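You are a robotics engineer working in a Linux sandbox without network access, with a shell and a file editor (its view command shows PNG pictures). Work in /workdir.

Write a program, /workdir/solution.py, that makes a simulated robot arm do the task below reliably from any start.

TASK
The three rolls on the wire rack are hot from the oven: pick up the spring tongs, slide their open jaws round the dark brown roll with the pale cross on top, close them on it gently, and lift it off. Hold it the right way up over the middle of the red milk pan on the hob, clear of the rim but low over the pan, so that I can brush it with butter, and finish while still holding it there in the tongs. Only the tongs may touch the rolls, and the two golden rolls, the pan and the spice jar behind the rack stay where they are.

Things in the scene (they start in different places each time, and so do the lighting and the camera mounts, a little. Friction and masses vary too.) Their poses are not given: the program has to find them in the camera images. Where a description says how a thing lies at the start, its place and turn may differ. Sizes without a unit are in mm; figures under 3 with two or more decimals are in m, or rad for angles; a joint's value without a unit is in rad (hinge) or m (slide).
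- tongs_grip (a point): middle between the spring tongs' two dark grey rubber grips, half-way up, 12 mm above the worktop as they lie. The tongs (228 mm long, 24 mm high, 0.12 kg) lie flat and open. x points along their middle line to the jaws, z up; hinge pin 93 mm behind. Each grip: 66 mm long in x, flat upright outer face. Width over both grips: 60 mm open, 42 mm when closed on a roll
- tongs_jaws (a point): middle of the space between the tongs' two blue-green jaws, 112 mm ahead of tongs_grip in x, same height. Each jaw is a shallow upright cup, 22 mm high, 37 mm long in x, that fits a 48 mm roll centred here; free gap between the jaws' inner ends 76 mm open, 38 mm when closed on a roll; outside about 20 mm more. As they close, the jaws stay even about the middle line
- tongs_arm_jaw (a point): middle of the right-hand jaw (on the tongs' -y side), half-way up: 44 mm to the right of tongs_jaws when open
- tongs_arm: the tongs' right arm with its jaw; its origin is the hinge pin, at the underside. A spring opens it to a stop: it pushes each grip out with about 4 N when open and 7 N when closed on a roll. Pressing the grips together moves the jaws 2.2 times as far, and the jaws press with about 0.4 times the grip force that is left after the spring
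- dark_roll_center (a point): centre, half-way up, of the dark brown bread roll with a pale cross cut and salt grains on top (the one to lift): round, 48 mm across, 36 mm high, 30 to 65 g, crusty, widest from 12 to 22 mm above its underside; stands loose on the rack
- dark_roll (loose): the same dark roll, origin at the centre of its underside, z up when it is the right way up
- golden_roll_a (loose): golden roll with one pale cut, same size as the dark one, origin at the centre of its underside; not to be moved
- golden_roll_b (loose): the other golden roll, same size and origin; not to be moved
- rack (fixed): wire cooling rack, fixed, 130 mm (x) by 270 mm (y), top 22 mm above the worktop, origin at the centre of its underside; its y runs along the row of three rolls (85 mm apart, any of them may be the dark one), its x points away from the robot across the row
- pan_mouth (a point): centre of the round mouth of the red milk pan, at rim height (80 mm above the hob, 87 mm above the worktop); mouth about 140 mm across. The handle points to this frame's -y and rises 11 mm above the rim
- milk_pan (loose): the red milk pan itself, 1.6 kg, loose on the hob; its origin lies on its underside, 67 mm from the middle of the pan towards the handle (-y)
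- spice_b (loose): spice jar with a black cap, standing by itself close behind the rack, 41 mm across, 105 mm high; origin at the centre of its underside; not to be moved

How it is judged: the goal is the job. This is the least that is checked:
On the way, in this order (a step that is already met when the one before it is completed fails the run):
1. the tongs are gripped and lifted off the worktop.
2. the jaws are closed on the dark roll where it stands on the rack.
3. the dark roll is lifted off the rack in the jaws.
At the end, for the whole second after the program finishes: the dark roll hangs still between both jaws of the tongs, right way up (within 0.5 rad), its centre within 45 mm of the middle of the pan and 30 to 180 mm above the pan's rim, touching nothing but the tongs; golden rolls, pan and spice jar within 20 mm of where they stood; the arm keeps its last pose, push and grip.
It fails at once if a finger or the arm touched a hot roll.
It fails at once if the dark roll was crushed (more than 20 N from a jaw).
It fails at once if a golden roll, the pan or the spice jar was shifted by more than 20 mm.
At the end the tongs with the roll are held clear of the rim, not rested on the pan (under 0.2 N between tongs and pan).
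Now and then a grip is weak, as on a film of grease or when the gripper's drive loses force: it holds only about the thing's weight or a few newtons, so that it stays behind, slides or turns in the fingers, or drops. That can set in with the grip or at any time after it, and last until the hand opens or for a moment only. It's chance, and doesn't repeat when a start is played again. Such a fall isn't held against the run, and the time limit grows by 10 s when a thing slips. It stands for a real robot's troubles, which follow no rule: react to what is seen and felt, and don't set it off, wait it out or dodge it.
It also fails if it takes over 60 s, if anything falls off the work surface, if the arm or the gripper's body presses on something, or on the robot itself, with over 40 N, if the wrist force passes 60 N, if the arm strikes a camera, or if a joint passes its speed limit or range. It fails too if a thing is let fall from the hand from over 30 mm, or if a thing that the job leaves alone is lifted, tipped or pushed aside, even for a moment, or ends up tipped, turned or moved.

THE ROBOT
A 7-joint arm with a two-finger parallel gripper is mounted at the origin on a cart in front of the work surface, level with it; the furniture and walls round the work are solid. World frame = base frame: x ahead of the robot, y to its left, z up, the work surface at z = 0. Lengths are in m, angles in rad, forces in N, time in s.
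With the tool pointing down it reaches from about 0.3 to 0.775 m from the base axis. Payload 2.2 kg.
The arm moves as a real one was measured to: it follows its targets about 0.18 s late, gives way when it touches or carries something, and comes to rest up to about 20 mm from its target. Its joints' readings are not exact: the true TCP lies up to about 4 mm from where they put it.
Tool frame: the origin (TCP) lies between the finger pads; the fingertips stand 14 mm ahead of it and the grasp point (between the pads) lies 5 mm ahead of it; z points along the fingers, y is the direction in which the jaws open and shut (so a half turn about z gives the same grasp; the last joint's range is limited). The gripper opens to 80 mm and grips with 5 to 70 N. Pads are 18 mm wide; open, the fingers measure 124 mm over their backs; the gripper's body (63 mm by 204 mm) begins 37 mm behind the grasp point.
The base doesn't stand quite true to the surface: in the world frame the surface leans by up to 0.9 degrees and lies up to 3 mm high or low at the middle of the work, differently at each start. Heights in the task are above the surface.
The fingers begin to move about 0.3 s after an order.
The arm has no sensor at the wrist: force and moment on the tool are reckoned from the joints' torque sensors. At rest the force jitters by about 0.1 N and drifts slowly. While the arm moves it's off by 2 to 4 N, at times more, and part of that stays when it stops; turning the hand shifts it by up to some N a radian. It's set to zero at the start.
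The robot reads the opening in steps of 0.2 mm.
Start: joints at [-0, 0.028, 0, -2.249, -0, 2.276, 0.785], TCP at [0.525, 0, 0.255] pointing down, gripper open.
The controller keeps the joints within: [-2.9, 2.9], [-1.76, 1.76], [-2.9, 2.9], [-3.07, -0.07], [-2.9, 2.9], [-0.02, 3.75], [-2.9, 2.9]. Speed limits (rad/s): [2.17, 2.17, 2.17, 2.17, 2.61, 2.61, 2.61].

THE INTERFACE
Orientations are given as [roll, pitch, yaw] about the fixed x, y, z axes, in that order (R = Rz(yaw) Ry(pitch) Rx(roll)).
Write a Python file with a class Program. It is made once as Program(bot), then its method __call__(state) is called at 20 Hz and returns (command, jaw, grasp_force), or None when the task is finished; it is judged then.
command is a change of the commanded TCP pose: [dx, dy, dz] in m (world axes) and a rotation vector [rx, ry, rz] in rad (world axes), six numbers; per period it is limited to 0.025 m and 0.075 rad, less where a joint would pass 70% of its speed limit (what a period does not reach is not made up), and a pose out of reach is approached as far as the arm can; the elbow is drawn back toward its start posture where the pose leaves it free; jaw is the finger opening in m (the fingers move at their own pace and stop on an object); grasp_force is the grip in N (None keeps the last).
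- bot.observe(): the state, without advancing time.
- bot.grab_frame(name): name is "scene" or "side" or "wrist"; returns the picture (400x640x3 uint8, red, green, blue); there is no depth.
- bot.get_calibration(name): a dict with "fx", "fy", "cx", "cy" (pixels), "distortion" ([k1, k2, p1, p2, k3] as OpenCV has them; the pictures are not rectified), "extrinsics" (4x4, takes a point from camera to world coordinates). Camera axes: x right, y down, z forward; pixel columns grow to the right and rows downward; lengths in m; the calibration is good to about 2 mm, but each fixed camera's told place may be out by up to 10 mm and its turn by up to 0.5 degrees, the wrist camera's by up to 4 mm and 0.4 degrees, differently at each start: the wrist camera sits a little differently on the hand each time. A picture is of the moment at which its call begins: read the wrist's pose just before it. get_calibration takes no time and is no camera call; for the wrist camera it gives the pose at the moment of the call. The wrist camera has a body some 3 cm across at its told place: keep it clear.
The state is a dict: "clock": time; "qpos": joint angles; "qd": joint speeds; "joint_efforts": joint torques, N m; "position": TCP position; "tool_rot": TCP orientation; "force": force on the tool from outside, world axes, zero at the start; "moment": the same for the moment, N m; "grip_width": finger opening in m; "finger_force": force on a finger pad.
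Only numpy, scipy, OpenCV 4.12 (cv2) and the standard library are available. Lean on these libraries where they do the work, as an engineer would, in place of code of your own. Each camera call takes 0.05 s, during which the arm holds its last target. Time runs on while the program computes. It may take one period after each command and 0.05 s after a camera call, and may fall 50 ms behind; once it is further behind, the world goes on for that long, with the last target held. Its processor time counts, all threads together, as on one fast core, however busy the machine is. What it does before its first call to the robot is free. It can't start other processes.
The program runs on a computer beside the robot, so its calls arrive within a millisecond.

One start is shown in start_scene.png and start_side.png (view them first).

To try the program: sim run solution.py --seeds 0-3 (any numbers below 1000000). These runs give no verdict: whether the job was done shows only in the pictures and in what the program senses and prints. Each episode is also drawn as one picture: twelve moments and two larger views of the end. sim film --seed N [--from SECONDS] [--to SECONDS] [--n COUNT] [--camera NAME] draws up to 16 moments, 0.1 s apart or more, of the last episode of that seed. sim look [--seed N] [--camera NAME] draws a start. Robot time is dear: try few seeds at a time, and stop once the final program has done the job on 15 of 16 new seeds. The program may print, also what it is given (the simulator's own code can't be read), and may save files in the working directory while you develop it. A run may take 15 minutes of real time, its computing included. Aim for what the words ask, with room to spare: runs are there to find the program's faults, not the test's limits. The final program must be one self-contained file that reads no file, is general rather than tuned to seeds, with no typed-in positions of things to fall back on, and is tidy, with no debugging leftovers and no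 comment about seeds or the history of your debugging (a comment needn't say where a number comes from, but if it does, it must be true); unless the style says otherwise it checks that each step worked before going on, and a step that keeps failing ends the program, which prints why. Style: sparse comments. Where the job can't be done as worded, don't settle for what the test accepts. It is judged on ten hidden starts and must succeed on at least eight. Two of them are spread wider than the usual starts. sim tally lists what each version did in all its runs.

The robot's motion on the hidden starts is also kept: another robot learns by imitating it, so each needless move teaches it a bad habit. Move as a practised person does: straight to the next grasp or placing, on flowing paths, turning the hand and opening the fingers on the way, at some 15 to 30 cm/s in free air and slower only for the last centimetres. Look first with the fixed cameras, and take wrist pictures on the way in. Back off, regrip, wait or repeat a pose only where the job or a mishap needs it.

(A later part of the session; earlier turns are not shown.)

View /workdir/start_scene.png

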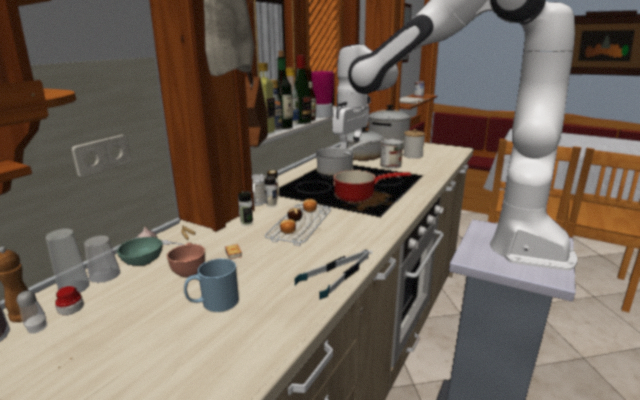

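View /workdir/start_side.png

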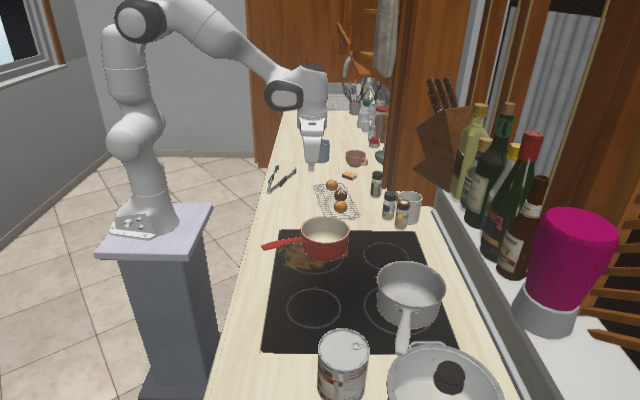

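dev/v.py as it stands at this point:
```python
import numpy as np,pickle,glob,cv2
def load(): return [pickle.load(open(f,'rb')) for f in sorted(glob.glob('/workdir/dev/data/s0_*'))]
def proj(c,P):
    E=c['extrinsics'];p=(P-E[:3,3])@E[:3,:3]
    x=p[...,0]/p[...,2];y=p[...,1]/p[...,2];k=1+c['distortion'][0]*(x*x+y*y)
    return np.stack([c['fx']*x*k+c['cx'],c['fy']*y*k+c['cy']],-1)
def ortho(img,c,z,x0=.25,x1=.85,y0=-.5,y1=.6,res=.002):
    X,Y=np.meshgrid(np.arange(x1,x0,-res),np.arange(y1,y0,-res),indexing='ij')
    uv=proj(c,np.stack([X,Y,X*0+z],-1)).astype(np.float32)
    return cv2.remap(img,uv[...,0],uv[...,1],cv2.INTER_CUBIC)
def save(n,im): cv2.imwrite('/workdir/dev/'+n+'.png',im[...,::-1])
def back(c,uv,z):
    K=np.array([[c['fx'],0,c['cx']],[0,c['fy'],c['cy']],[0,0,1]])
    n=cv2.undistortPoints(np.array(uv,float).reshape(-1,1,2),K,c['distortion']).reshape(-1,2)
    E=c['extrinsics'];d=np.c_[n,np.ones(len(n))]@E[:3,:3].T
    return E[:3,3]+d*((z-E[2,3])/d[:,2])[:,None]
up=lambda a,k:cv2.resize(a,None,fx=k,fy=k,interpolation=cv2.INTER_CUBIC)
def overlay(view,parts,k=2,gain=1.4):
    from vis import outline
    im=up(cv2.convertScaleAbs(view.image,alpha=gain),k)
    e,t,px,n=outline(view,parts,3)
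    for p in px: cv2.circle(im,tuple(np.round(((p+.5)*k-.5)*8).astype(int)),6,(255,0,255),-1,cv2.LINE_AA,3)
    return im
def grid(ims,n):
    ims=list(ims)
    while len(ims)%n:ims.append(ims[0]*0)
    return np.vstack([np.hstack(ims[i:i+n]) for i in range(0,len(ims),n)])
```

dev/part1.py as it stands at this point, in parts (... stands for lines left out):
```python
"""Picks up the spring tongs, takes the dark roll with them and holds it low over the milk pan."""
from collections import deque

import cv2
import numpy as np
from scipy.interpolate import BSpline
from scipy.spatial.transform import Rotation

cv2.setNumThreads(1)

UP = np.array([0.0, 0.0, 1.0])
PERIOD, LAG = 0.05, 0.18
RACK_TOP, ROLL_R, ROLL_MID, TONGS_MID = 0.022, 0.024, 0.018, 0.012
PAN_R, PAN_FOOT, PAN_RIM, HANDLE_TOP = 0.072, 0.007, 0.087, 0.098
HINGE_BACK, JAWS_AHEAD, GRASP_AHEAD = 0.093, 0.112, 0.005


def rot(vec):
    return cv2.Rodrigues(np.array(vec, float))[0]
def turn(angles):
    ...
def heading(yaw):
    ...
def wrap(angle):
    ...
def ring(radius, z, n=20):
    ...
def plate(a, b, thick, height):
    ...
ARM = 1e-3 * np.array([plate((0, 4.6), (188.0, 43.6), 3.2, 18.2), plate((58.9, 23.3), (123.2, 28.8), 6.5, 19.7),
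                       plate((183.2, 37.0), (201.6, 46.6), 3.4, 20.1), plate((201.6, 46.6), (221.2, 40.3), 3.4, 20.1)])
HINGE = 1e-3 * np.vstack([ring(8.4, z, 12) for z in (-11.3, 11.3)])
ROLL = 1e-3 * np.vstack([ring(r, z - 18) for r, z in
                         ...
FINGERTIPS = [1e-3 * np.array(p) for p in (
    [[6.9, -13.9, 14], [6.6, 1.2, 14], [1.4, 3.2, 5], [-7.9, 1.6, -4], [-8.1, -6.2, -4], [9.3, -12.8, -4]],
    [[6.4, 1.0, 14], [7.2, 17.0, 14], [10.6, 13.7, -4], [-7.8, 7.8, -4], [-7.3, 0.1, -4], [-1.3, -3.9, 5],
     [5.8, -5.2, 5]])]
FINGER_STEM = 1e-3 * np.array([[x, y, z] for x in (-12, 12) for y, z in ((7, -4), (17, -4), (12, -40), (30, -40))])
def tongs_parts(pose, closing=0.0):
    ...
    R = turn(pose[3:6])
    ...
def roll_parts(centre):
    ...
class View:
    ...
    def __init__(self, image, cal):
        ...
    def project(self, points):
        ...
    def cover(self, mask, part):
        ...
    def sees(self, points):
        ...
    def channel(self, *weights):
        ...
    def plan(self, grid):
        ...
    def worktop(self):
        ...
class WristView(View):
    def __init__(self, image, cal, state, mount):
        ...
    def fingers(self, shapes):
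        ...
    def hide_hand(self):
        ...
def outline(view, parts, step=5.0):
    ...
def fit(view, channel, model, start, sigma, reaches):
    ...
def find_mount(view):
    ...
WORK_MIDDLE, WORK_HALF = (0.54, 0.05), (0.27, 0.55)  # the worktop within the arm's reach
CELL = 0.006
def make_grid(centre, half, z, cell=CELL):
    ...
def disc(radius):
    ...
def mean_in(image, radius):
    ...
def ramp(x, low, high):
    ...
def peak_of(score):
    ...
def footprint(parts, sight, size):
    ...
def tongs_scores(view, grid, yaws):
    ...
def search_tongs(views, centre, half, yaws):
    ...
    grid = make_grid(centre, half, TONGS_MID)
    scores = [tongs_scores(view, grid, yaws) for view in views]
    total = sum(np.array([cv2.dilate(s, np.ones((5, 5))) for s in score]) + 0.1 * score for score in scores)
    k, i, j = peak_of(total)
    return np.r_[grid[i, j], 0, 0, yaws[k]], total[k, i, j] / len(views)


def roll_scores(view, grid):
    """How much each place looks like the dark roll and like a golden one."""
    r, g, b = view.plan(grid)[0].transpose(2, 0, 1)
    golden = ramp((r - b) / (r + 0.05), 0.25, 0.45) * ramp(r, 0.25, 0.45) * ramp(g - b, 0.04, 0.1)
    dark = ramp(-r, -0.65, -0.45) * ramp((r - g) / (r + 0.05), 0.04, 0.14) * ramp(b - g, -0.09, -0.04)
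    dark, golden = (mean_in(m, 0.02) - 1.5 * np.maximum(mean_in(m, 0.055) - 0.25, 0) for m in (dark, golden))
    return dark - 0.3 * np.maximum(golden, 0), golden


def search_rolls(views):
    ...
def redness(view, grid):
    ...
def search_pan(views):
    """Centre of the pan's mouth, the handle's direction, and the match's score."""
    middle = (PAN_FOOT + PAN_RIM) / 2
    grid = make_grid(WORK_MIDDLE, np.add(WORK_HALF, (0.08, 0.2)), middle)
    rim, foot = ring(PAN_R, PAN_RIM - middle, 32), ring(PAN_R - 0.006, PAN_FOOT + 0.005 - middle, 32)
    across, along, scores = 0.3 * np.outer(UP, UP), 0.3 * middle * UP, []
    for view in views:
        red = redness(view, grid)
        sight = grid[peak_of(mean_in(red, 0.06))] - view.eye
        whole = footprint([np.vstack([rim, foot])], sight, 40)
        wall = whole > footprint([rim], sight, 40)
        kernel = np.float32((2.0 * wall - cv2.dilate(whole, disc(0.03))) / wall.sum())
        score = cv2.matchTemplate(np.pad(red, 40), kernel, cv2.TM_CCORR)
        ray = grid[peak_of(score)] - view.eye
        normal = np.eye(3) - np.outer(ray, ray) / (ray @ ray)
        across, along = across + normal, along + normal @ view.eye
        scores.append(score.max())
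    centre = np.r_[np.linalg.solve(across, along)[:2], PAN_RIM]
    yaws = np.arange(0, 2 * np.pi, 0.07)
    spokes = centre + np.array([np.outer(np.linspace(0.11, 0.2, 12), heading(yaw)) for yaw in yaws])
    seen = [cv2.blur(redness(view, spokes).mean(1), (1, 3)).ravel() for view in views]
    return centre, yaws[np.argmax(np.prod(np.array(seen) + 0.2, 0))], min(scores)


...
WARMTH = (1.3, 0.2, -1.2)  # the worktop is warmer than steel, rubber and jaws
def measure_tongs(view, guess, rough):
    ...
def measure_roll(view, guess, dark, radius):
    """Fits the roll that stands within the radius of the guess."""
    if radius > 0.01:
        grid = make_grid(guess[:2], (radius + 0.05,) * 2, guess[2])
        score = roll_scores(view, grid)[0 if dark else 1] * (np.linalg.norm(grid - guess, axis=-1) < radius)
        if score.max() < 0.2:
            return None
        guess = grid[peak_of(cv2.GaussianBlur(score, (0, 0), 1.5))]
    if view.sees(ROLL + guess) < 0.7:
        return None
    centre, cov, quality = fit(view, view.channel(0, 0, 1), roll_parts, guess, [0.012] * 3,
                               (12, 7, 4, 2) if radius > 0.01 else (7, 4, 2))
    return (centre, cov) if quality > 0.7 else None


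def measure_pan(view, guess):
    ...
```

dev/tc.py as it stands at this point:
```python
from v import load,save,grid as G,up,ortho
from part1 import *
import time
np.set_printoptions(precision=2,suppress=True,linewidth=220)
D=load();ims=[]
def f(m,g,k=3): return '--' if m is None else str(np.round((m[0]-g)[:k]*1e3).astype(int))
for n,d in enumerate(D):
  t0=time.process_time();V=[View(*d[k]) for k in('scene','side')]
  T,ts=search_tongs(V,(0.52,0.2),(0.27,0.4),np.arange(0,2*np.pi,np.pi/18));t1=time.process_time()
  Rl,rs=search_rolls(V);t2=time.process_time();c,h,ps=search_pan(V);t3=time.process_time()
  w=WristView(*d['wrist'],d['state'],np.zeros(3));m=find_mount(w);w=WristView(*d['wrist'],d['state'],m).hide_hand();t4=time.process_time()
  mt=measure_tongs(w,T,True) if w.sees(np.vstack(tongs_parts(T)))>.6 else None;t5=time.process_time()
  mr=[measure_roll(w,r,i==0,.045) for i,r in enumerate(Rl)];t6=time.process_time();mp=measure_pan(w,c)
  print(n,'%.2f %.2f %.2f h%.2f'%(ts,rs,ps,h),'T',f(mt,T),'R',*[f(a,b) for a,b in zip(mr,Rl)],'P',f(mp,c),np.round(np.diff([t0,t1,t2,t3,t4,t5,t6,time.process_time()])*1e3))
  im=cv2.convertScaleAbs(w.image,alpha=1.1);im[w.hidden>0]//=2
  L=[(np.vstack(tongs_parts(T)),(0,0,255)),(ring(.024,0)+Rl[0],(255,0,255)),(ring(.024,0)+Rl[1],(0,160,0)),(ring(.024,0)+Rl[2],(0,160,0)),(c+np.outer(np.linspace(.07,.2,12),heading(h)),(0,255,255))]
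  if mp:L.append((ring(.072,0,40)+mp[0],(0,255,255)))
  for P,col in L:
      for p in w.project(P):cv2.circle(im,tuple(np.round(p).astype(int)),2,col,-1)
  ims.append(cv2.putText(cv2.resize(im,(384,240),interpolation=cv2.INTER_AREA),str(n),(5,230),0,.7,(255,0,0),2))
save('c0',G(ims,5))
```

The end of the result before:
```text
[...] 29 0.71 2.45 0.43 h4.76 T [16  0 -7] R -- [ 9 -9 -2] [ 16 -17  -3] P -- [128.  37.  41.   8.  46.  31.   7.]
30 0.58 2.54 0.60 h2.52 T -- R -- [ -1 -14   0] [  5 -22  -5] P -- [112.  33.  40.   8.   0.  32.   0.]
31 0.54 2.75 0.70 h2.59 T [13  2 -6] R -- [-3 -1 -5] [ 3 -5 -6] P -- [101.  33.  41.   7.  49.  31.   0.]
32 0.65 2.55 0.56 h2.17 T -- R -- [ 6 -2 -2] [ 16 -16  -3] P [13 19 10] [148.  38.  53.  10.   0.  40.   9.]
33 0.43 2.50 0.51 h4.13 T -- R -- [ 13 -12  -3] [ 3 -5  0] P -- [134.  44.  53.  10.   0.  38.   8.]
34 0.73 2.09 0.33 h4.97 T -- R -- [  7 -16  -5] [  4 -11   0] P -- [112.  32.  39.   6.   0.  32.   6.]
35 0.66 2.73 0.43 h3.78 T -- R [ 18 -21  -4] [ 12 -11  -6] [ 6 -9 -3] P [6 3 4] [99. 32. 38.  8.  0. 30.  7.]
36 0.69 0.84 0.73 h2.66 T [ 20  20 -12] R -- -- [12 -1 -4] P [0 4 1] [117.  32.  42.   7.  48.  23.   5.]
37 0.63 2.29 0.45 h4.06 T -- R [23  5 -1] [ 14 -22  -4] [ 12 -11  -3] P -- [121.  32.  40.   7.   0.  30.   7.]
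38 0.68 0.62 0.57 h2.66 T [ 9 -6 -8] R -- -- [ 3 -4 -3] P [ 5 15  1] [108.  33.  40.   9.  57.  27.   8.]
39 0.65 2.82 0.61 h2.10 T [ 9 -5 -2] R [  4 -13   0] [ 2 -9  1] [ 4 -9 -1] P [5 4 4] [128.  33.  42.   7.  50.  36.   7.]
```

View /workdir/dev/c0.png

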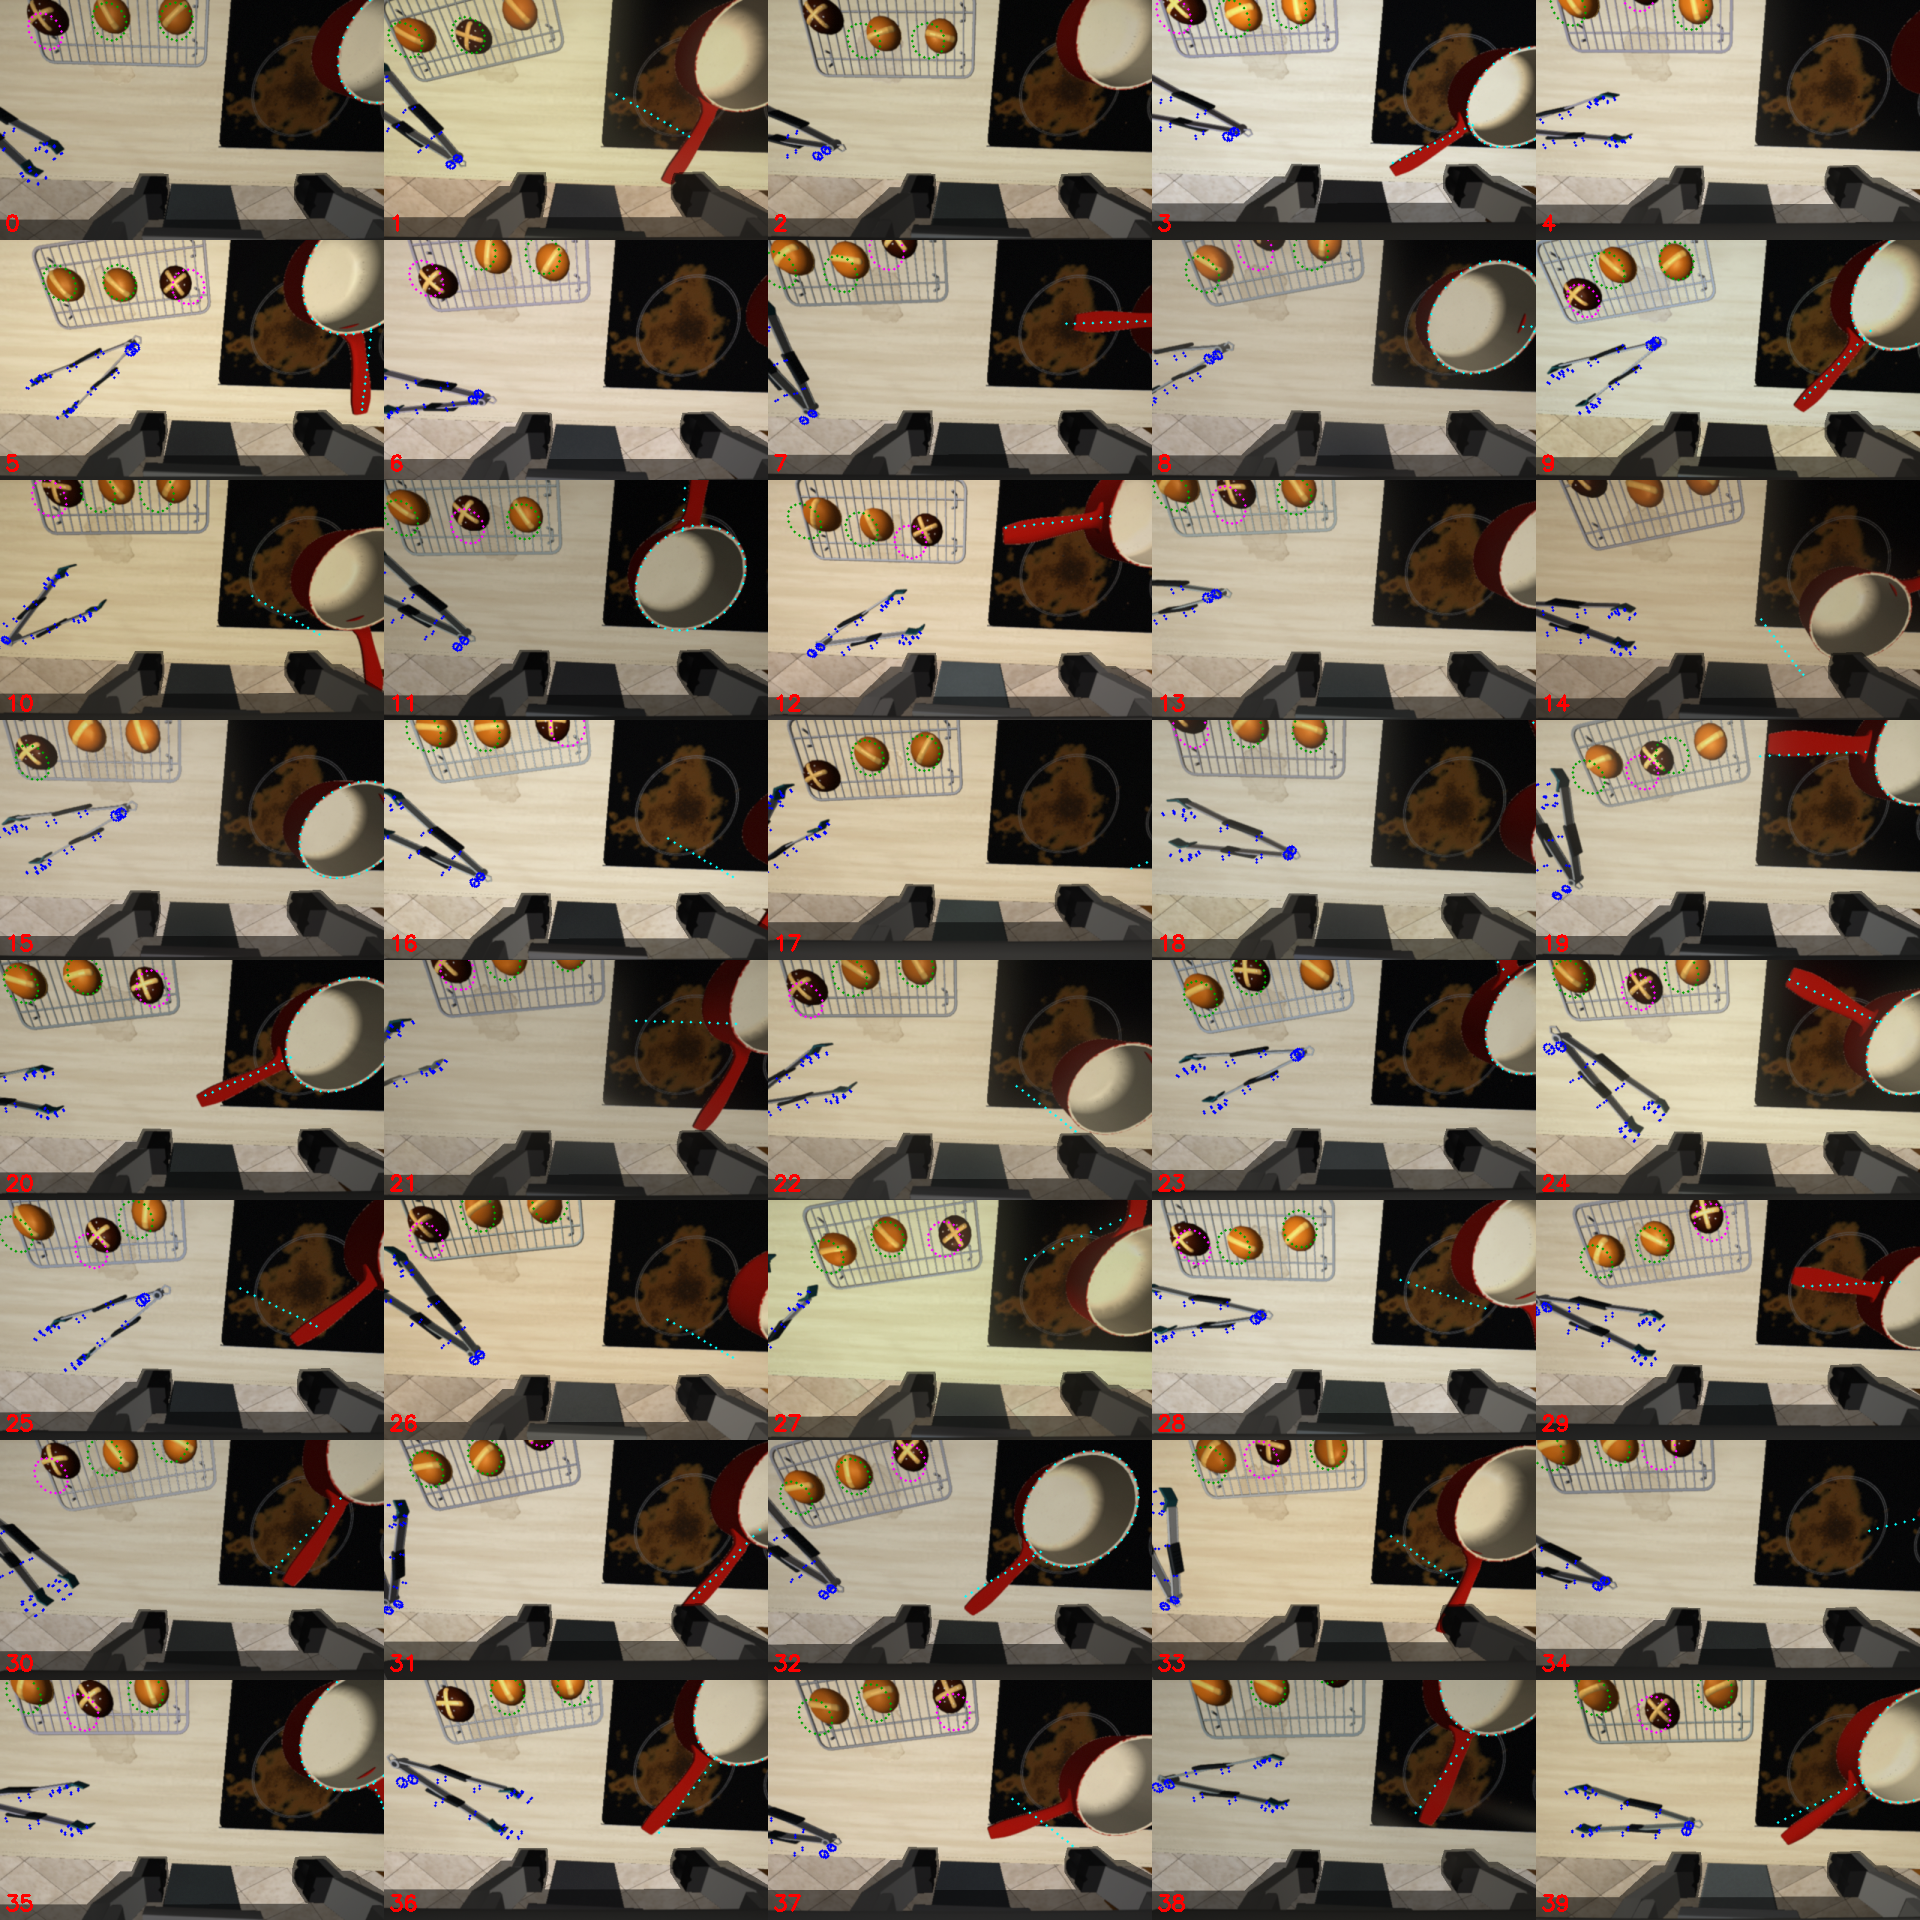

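```bash
cd /workdir/dev; python3 -c "
from v import load,save,grid as G,up
from part1 import *
np.set_printoptions(precision=2,suppress=True,linewidth=200)
D=load();ims=[]
for n in (1,2,14,15,23,5,20,38):
  d=D[n];V=[View(*D[n][k]) for k in('scene','side')]+[WristView(*d['wrist'],d['state'],np.zeros(3)).hide_hand()];g=make_grid(WORK_MIDDLE,(.35,.75),.04)
  row=[]
  for v in V:
    rgb=v.plan(g)[0];s=roll_scores(v,g);k=slice(None) if v is not V[2] else slice(90,190)
    row+=[np.uint8(np.clip(rgb*200,0,255))[:,k],np.uint8(np.clip(np.dstack([redness(v,g),s[1],s[0]*2])*255,0,255))[:,k]]
  ims.append(up(np.hstack(row),1.6))
save('z',np.vstack(ims))
"
```

View /workdir/dev/z.png

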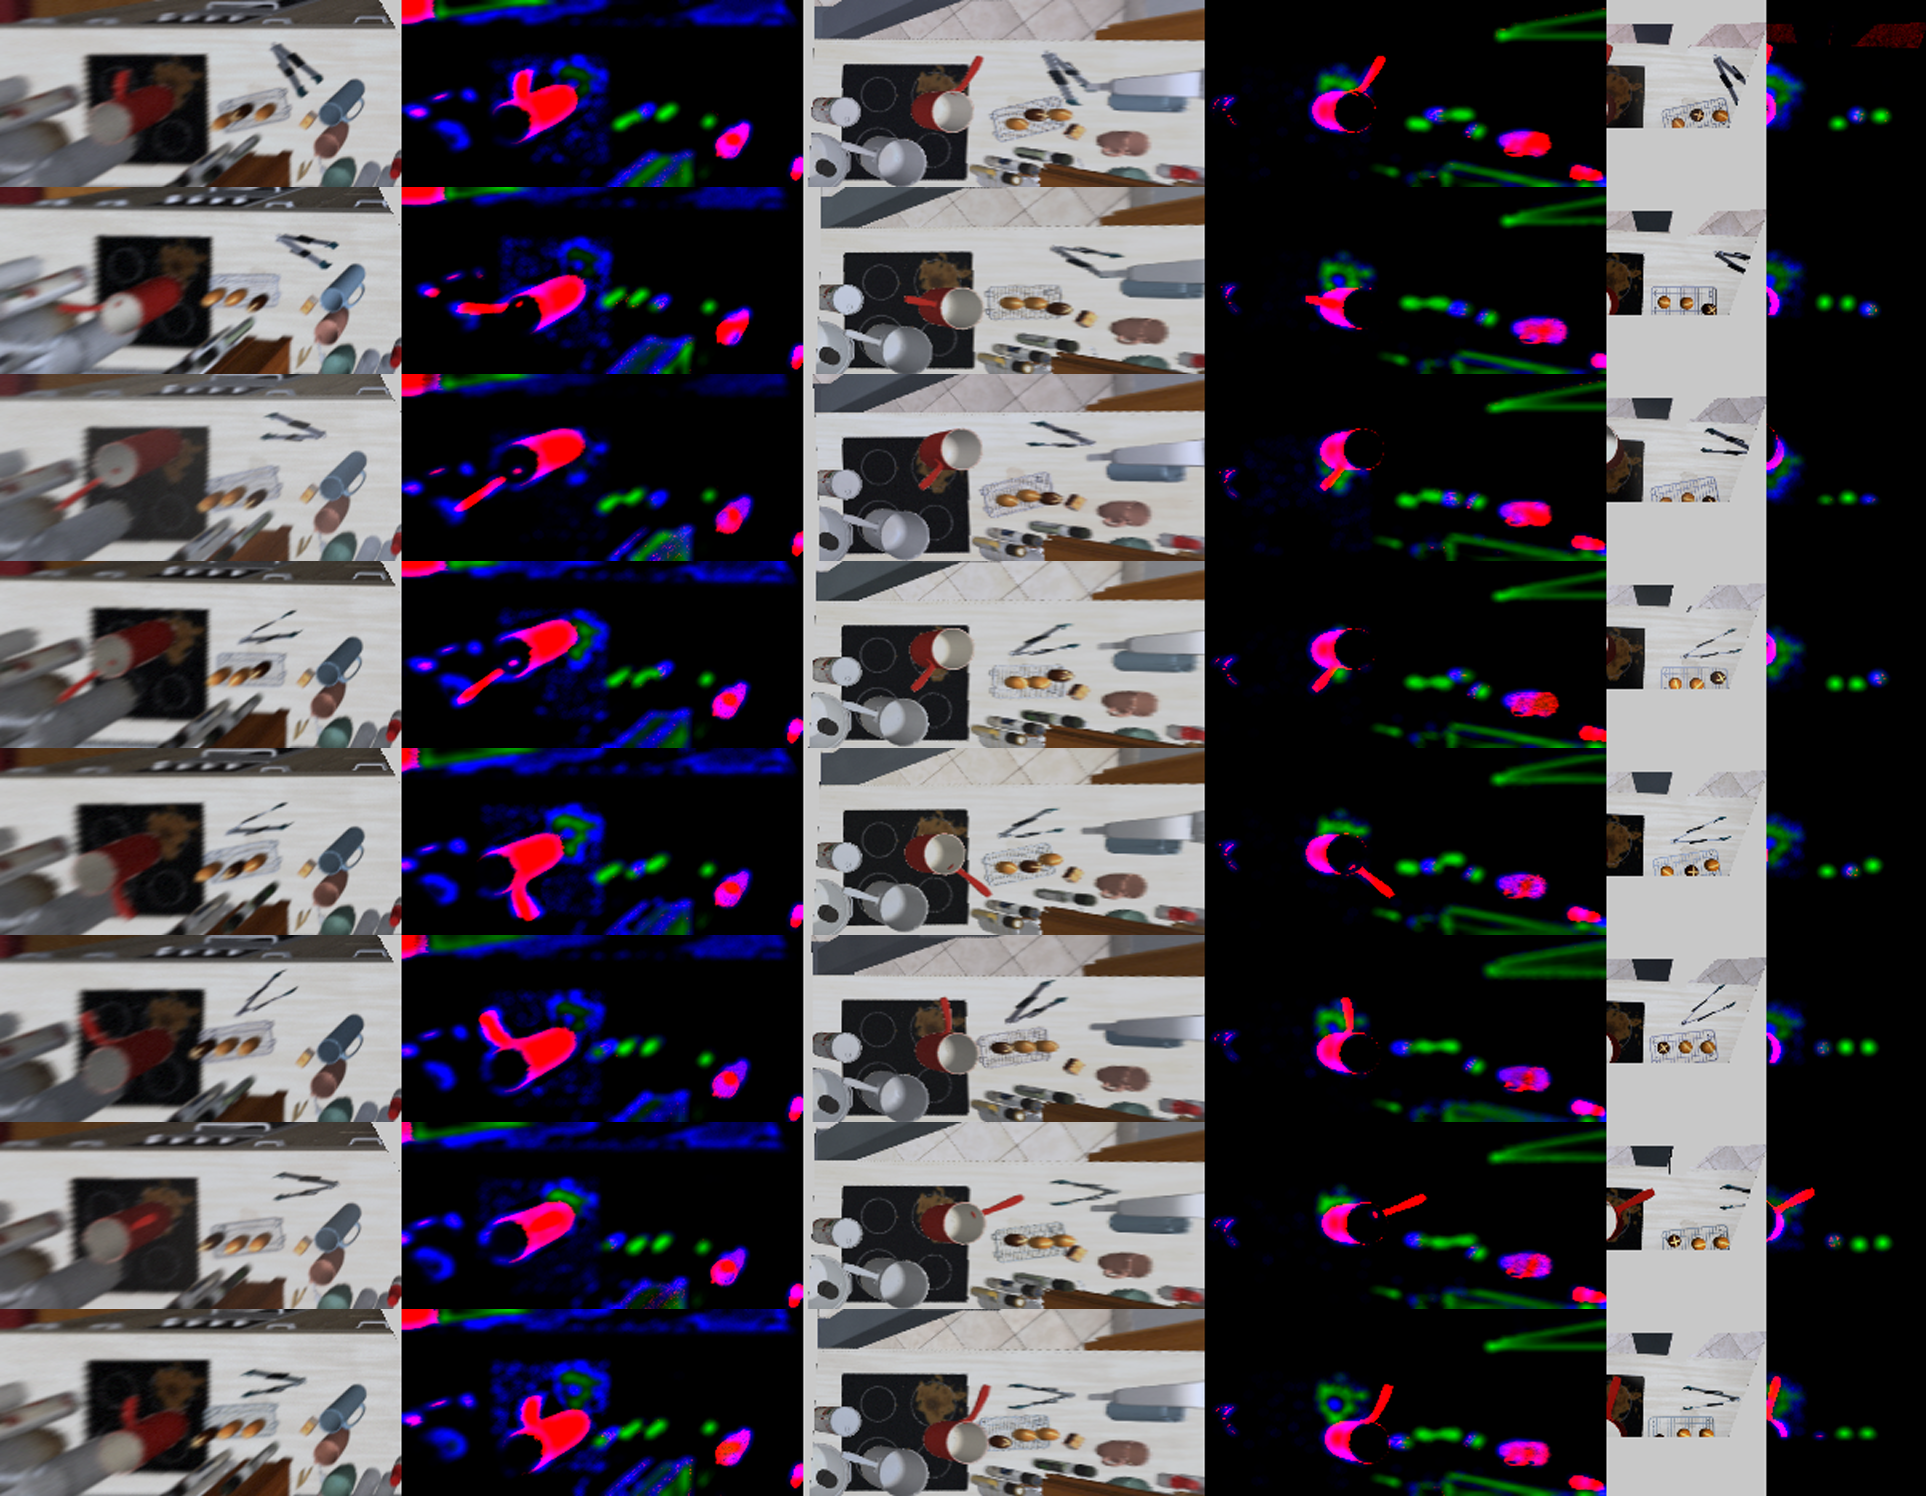

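```bash
cd /workdir/dev; python3 - <<'E'
s=open('part1.py').read()
a=s.index('def roll_scores');b=s.index('    centre = np.r_[np.linalg.solve(across')
s=s[:a]+'''def tints(view, grid):
    """Red level, warmth, and a hue that glare leaves alone: 0 for red, about 1 for orange."""
    rgb, valid = view.plan(grid)
    r, g, b = rgb.transpose(2, 0, 1)
    return r, r - g, (g - b) / (abs(r - g) + 0.01), valid


def roll_scores(view, grid):
    """How much each place looks like the dark roll and like a golden one, and how much of it is in view."""
    r, warm, hue, valid = tints(view, grid)
    golden = ramp(warm, 0.04, 0.1) * ramp(hue, 0.45, 0.7)
    dark = ramp(warm / (r + 0.05), 0.05, 0.15) * ramp(-hue, -0.7, -0.45) * ramp(-r, -0.7, -0.5)
    crowded = 1.5 * np.maximum(mean_in(dark + golden, 0.06) - 0.4, 0)
    dark, golden = mean_in(dark, 0.02), mean_in(golden, 0.02)
    return np.minimum(2 * dark, dark + golden) - crowded, golden - dark - crowded, mean_in(np.float32(valid), 0.03)


def search_rolls(views):
    """The dark roll and the two golden ones, as the best three that stand in a row, and the score."""
    grid = make_grid(WORK_MIDDLE, WORK_HALF, RACK_TOP + ROLL_MID)
    scores = np.array([roll_scores(view, grid) for view in views])
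    weight = scores[:, 2] ** 2
    dark, golden = (np.exp((np.log([cv2.GaussianBlur(cv2.dilate(s, disc(0.012)).clip(0), (0, 0), 1.5) + 0.08
                                    for s in scores[:, kind]]) * weight).sum(0) / np.maximum(weight.sum(0), 1))
                    * (weight.sum(0) > 1) for kind in (0, 1))
    peaks = []
    for _ in range(6):
        i, j = peak_of(golden)
        peaks.append((golden[i, j], grid[i, j]))
        cv2.circle(golden, (int(j), int(i)), round(0.06 / CELL), 0, -1)
    rows = []
    for (score_a, a), (score_b, b) in combinations(peaks, 2):
        apart = abs(b - a)
        step = UP[[0, 2, 1]] * np.copysign(ROLL_PITCH, (b - a)[1])
        for slot, steps in ((a - step, 1), (b + step, 1), ((a + b) / 2, 2)):
            near = dark * (abs(grid - slot)[..., :2] < (0.07, 0.03)).all(-1)
            misfit = max(abs(apart[1] - steps * ROLL_PITCH) - 0.02, 0) + max(apart[0] - 0.03 - 0.035 * steps, 0)
            rows.append((score_a + score_b + near.max() - 20 * misfit, [grid[peak_of(near)], a, b]))
    score, rolls = max(rows, key=lambda row: row[0])
    return rolls, score / 3


def redness(view, grid):
    _, warm, hue, _ = tints(view, grid)
    return ramp(warm, 0.06, 0.2) * ramp(-hue, -0.45, -0.25)


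def search_pan(views):
    """Centre of the pan's mouth, the handle's direction, and the match's score."""
    middle = (PAN_FOOT + PAN_RIM) / 2
    grid = make_grid(WORK_MIDDLE, np.add(WORK_HALF, (0.08, 0.2)), middle)
    rim, foot = ring(PAN_R, PAN_RIM - middle, 32), ring(PAN_R - 0.006, PAN_FOOT + 0.005 - middle, 32)
    reds = [redness(view, grid) for view in views]
    rough = grid[peak_of(mean_in(sum(reds), 0.11))]
    across, along, scores = 0.3 * np.outer(UP, UP), 0.3 * middle * UP, []
    for view, red in zip(views, reds):
        whole = footprint([np.vstack([rim, foot])], rough - view.eye, 40)
        wall = whole > footprint([rim], rough - view.eye, 40)
        kernel = np.float32((2.0 * wall - cv2.dilate(whole, disc(0.03))) / wall.sum())
        score = cv2.matchTemplate(np.pad(red, 40), kernel, cv2.TM_CCORR) * (np.linalg.norm(grid - rough, axis=-1) < 0.13)
        ray = grid[peak_of(score)] - view.eye
        normal = np.eye(3) - np.outer(ray, ray) / (ray @ ray)
        across, along = across + normal, along + normal @ view.eye
        scores.append(score.max())
'''+s[b:]
s=s.replace('from collections import deque\n','from collections import deque\nfrom itertools import combinations\n')
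s=s.replace('RACK_TOP, ROLL_R, ROLL_MID, TONGS_MID = 0.022, 0.024, 0.018, 0.012','RACK_TOP, ROLL_R, ROLL_MID, ROLL_PITCH, TONGS_MID = 0.022, 0.024, 0.018, 0.085, 0.012')
s=s.replace('UP[[0, 2, 1]] * np.copysign(ROLL_PITCH, (b - a)[1])','np.array([0, np.copysign(ROLL_PITCH, (b - a)[1]), 0])')
s=s.replace('if score.max() < 0.2:','if score.max() < 0.45:')
open('part1.py','w').write(s)
s=open('tc.py').read()
s=s.replace('Rl,rs=search_rolls(V)',"w=WristView(*d['wrist'],d['state'],np.zeros(3)).hide_hand();Rl,rs=search_rolls(V+[w])")
open('tc.py','w').write(s)
E
OMP_NUM_THREADS=1 python3 tc.py
```

View /workdir/dev/c0.png

```text
0 0.64 1.04 0.72 h3.85 T -- R [ 7 -2 -2] [9 1 0] [7 0 1] P [ 1 -6  1] [127.  58.  28.   8.   0.  25.   6.]
1 0.64 1.03 0.70 h2.73 T -- R [  4 -12  -5] [ 1 -7 -5] [-5 -7 -2] P [-10  -8   3] [108.  60.  28.   7.   0.  24.   5.]
2 0.70 0.98 0.73 h4.41 T -- R [ 10 -18  -4] [  6 -14  -2] [ 10 -12  -3] P -- [107.  57.  28.   7.   0.  25.   7.]
3 0.76 0.94 0.71 h2.17 T -- R [ 5 -7  0] [-1 -1 -2] [ 2 -4 -3] P [-7 -3  3] [102.  57.  29.   7.   0.  23.   5.]
4 0.65 0.98 0.70 h3.64 T [14 -6 -4] R -- -- [-5  3  1] P -- [107.  58.  28.   7.  43.  14.   0.]
5 0.62 1.05 0.71 h3.50 T [ 5  2 -6] R [-1  1 -4] [-3  1 -6] [-3  1 -4] P [-13  -2   2] [107.  58.  28.   6.  43.  26.   5.]
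6 0.65 0.99 0.70 h4.34 T [  1 -15  -2] R [-4 -3 -3] [-10  -2   0] [-11  -2  -3] P -- [104.  58.  29.   7.  45.  23.   0.]
7 0.56 0.97 0.67 h1.61 T -- R -- [ 6 -5 -2] [11 -8  0] P -- [104.  57.  29.   7.   0.  19.   0.]
8 0.63 0.96 0.74 h4.69 T -- R -- [ 3 -5 -5] -- P [  4 -10   8] [105.  60.  28.   7.   0.  15.   7.]
9 0.56 0.91 0.65 h2.52 T [ 3  4 -6] R [ 3 -8 -7] [  7 -14  -6] [-7  8 -4] P [-10   5   2] [105.  60.  29.   7.  46.  23.   6.]
10 0.48 0.86 0.59 h3.50 T [ 13 -26  -2] R [  7 -10  -1] [-2 14  0] [ 6 -7  0] P [  3 -15   6] [108.  59.  29.   7.  47.  23.   6.]
11 0.75 1.02 0.45 h0.14 T -- R [ 6 -1 -3] [ 8  1 -5] [ 3  1 -1] P [ 4 -8  9] [108.  61.  28.   7.   0.  25.   8.]
12 0.50 0.96 0.72 h1.75 T [ 13 -10 -12] R [  5 -14  -5] [ 1 -9 -7] [ 3 -5 -9] P -- [99. 57. 28.  6. 42. 22.  0.]
13 0.58 1.02 0.74 h4.90 T -- R [ 8 -2 -3] [ 4 -1 -2] [10 -5 -1] P [-3 -6  1] [100.  57.  27.   6.   0.  22.   5.]
14 0.67 0.98 0.67 h5.39 T [ 15   1 -10] R -- [ 5 -3 -1] -- P [-2 -8  6] [97. 56. 28.  6. 44. 19.  6.]
15 0.61 0.97 0.71 h5.46 T [14 -9 -4] R [14 -6 -6] [ 1  0 -4] [ 9 -4 -4] P [ 0 -4  0] [96. 57. 27.  7. 43. 21.  6.]
16 0.71 0.98 0.66 h3.01 T [  5  -2 -12] R -- [ -1 -13  -1] [-2 -7 -3] P -- [99. 56. 27.  6. 41. 19.  0.]
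17 0.55 0.98 0.44 h2.80 T -- R [11 -4 -6] [ 5 -5 -3] [ 5  1 -5] P -- [95. 55. 27.  7.  0. 22.  0.]
18 0.66 0.96 0.68 h0.77 T [ 8  3 -6] R -- [ 0 -1 -2] [-1  6 -2] P -- [94. 55. 27.  6. 42. 17.  0.]
19 0.56 0.85 0.69 h1.61 T [ 25 -27 -10] R [ 8 -5 -4] [10 -7 -6] [ 12 -15  -3] P [  3 -20   1] [96. 55. 27.  7. 41. 21.  5.]
20 0.71 1.01 0.72 h2.03 T -- R [-2  3 -1] [-2 11 -3] [-1  5 -3] P [-7  8  9] [95. 54. 28.  6.  0. 22.  6.]
21 0.61 0.98 0.70 h2.80 T -- R [ 3  1 -2] -- -- P -- [97. 56. 28.  6.  0. 14.  0.]
22 0.65 1.02 0.73 h5.53 T -- R [ 6 -3 -6] [ 3  2 -1] [ 3 -4 -3] P [-1 -4  4] [97. 55. 27.  6.  0. 22.  5.]
23 0.54 1.01 0.68 h0.77 T [11 -3 -5] R [ 5 -4 -3] [ 5  2 -6] [ 0 -2 -2] P [-1 -7  3] [94. 55. 27.  6. 41. 21.  5.]
24 0.64 0.98 0.73 h1.19 T [ 16 -14  -4] R [ 2 -5  0] [ 6 -7 -2] [  3 -18   2] P [-7  2  2] [93. 55. 30.  7. 43. 22.  5.]
25 0.67 1.00 0.73 h2.24 T [ 13 -26  -6] R [ 4 -9 -3] [ 4 -2 -7] [ 3 -2  0] P -- [99. 56. 28.  7. 42. 22.  0.]
26 0.55 1.04 0.68 h0.56 T [13  7 -8] R [ 9  0 -4] [ 5 -3 -1] [-2  1  1] P -- [98. 56. 28.  6. 42. 22.  0.]
27 0.57 1.05 0.74 h0.42 T -- R [ 1 -4  2] [ 0  2 -1] [ 4 -4 -4] P [-5 -5  4] [100.  56.  27.   6.   0.  22.   6.]
28 0.62 1.03 0.76 h3.64 T [  6   1 -12] R [-1 -2 -8] [-6  3 -5] [ 0  3 -7] P [-11  -5   2] [96. 55. 27.  6. 43. 21.  5.]
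29 0.71 0.99 0.70 h1.47 T [16  0 -7] R [ 4 -6  0] [ 4  1 -3] [ 2 -3 -1] P [-8 -5  2] [95. 56. 27.  7. 43. 21.  5.]
30 0.58 0.99 0.72 h2.73 T -- R [ 8 -9 -7] [-1 -4 -5] [-1 -2  1] P -- [97. 55. 30.  8.  0. 23.  0.]
31 0.54 0.99 0.57 h2.59 T [13  2 -6] R -- [-3  6 -6] [-3 11 -5] P -- [94. 55. 27.  6. 40. 17.  0.]
32 0.65 1.03 0.74 h2.38 T -- R [ 1 -5  0] [ 4 -4 -3] [ 6 -2 -2] P [ 2 -4 10] [95. 55. 28.  6.  0. 22.  6.]
33 0.43 0.97 0.71 h2.80 T -- R [12 -8 -1] [3 1 0] [ 7  0 -3] P [-1 -4  6] [96. 56. 28.  7.  0. 23.  6.]
34 0.73 0.96 0.60 h1.26 T -- R -- [  4 -11   0] [ 7 -6 -2] P -- [97. 56. 28.  7.  0. 19.  0.]
35 0.66 1.01 0.74 h3.85 T -- R [ 6 -8 -5] [ 6 -9 -2] -- P [ -2 -12   4] [98. 56. 28.  6.  0. 23.  5.]
36 0.69 0.95 0.67 h2.66 T [ 20  20 -12] R [14 11 -8] [ 6  5 -3] -- P [2 3 1] [97. 56. 28.  7. 43. 20.  6.]
37 0.63 1.03 0.68 h1.89 T -- R [ 5 -7 -1] [ 6 -5 -3] [ 8 -4 -4] P [ 2 -5  3] [110.  59.  29.   8.   0.  25.   6.]
38 0.68 0.99 0.72 h2.87 T [ 9 -6 -8] R -- [ 2 -5 -2] [ 2 -9 -2] P [-10 -11   1] [108.  58.  28.   7.  45.  20.   6.]
39 0.65 1.02 0.73 h2.17 T [ 9 -5 -2] R [ 4 -7 -1] [ 4 -4  2] [ 2 -3  1] P [-4 -1  4] [108.  59.  30.   7.  45.  23.   6.]
```

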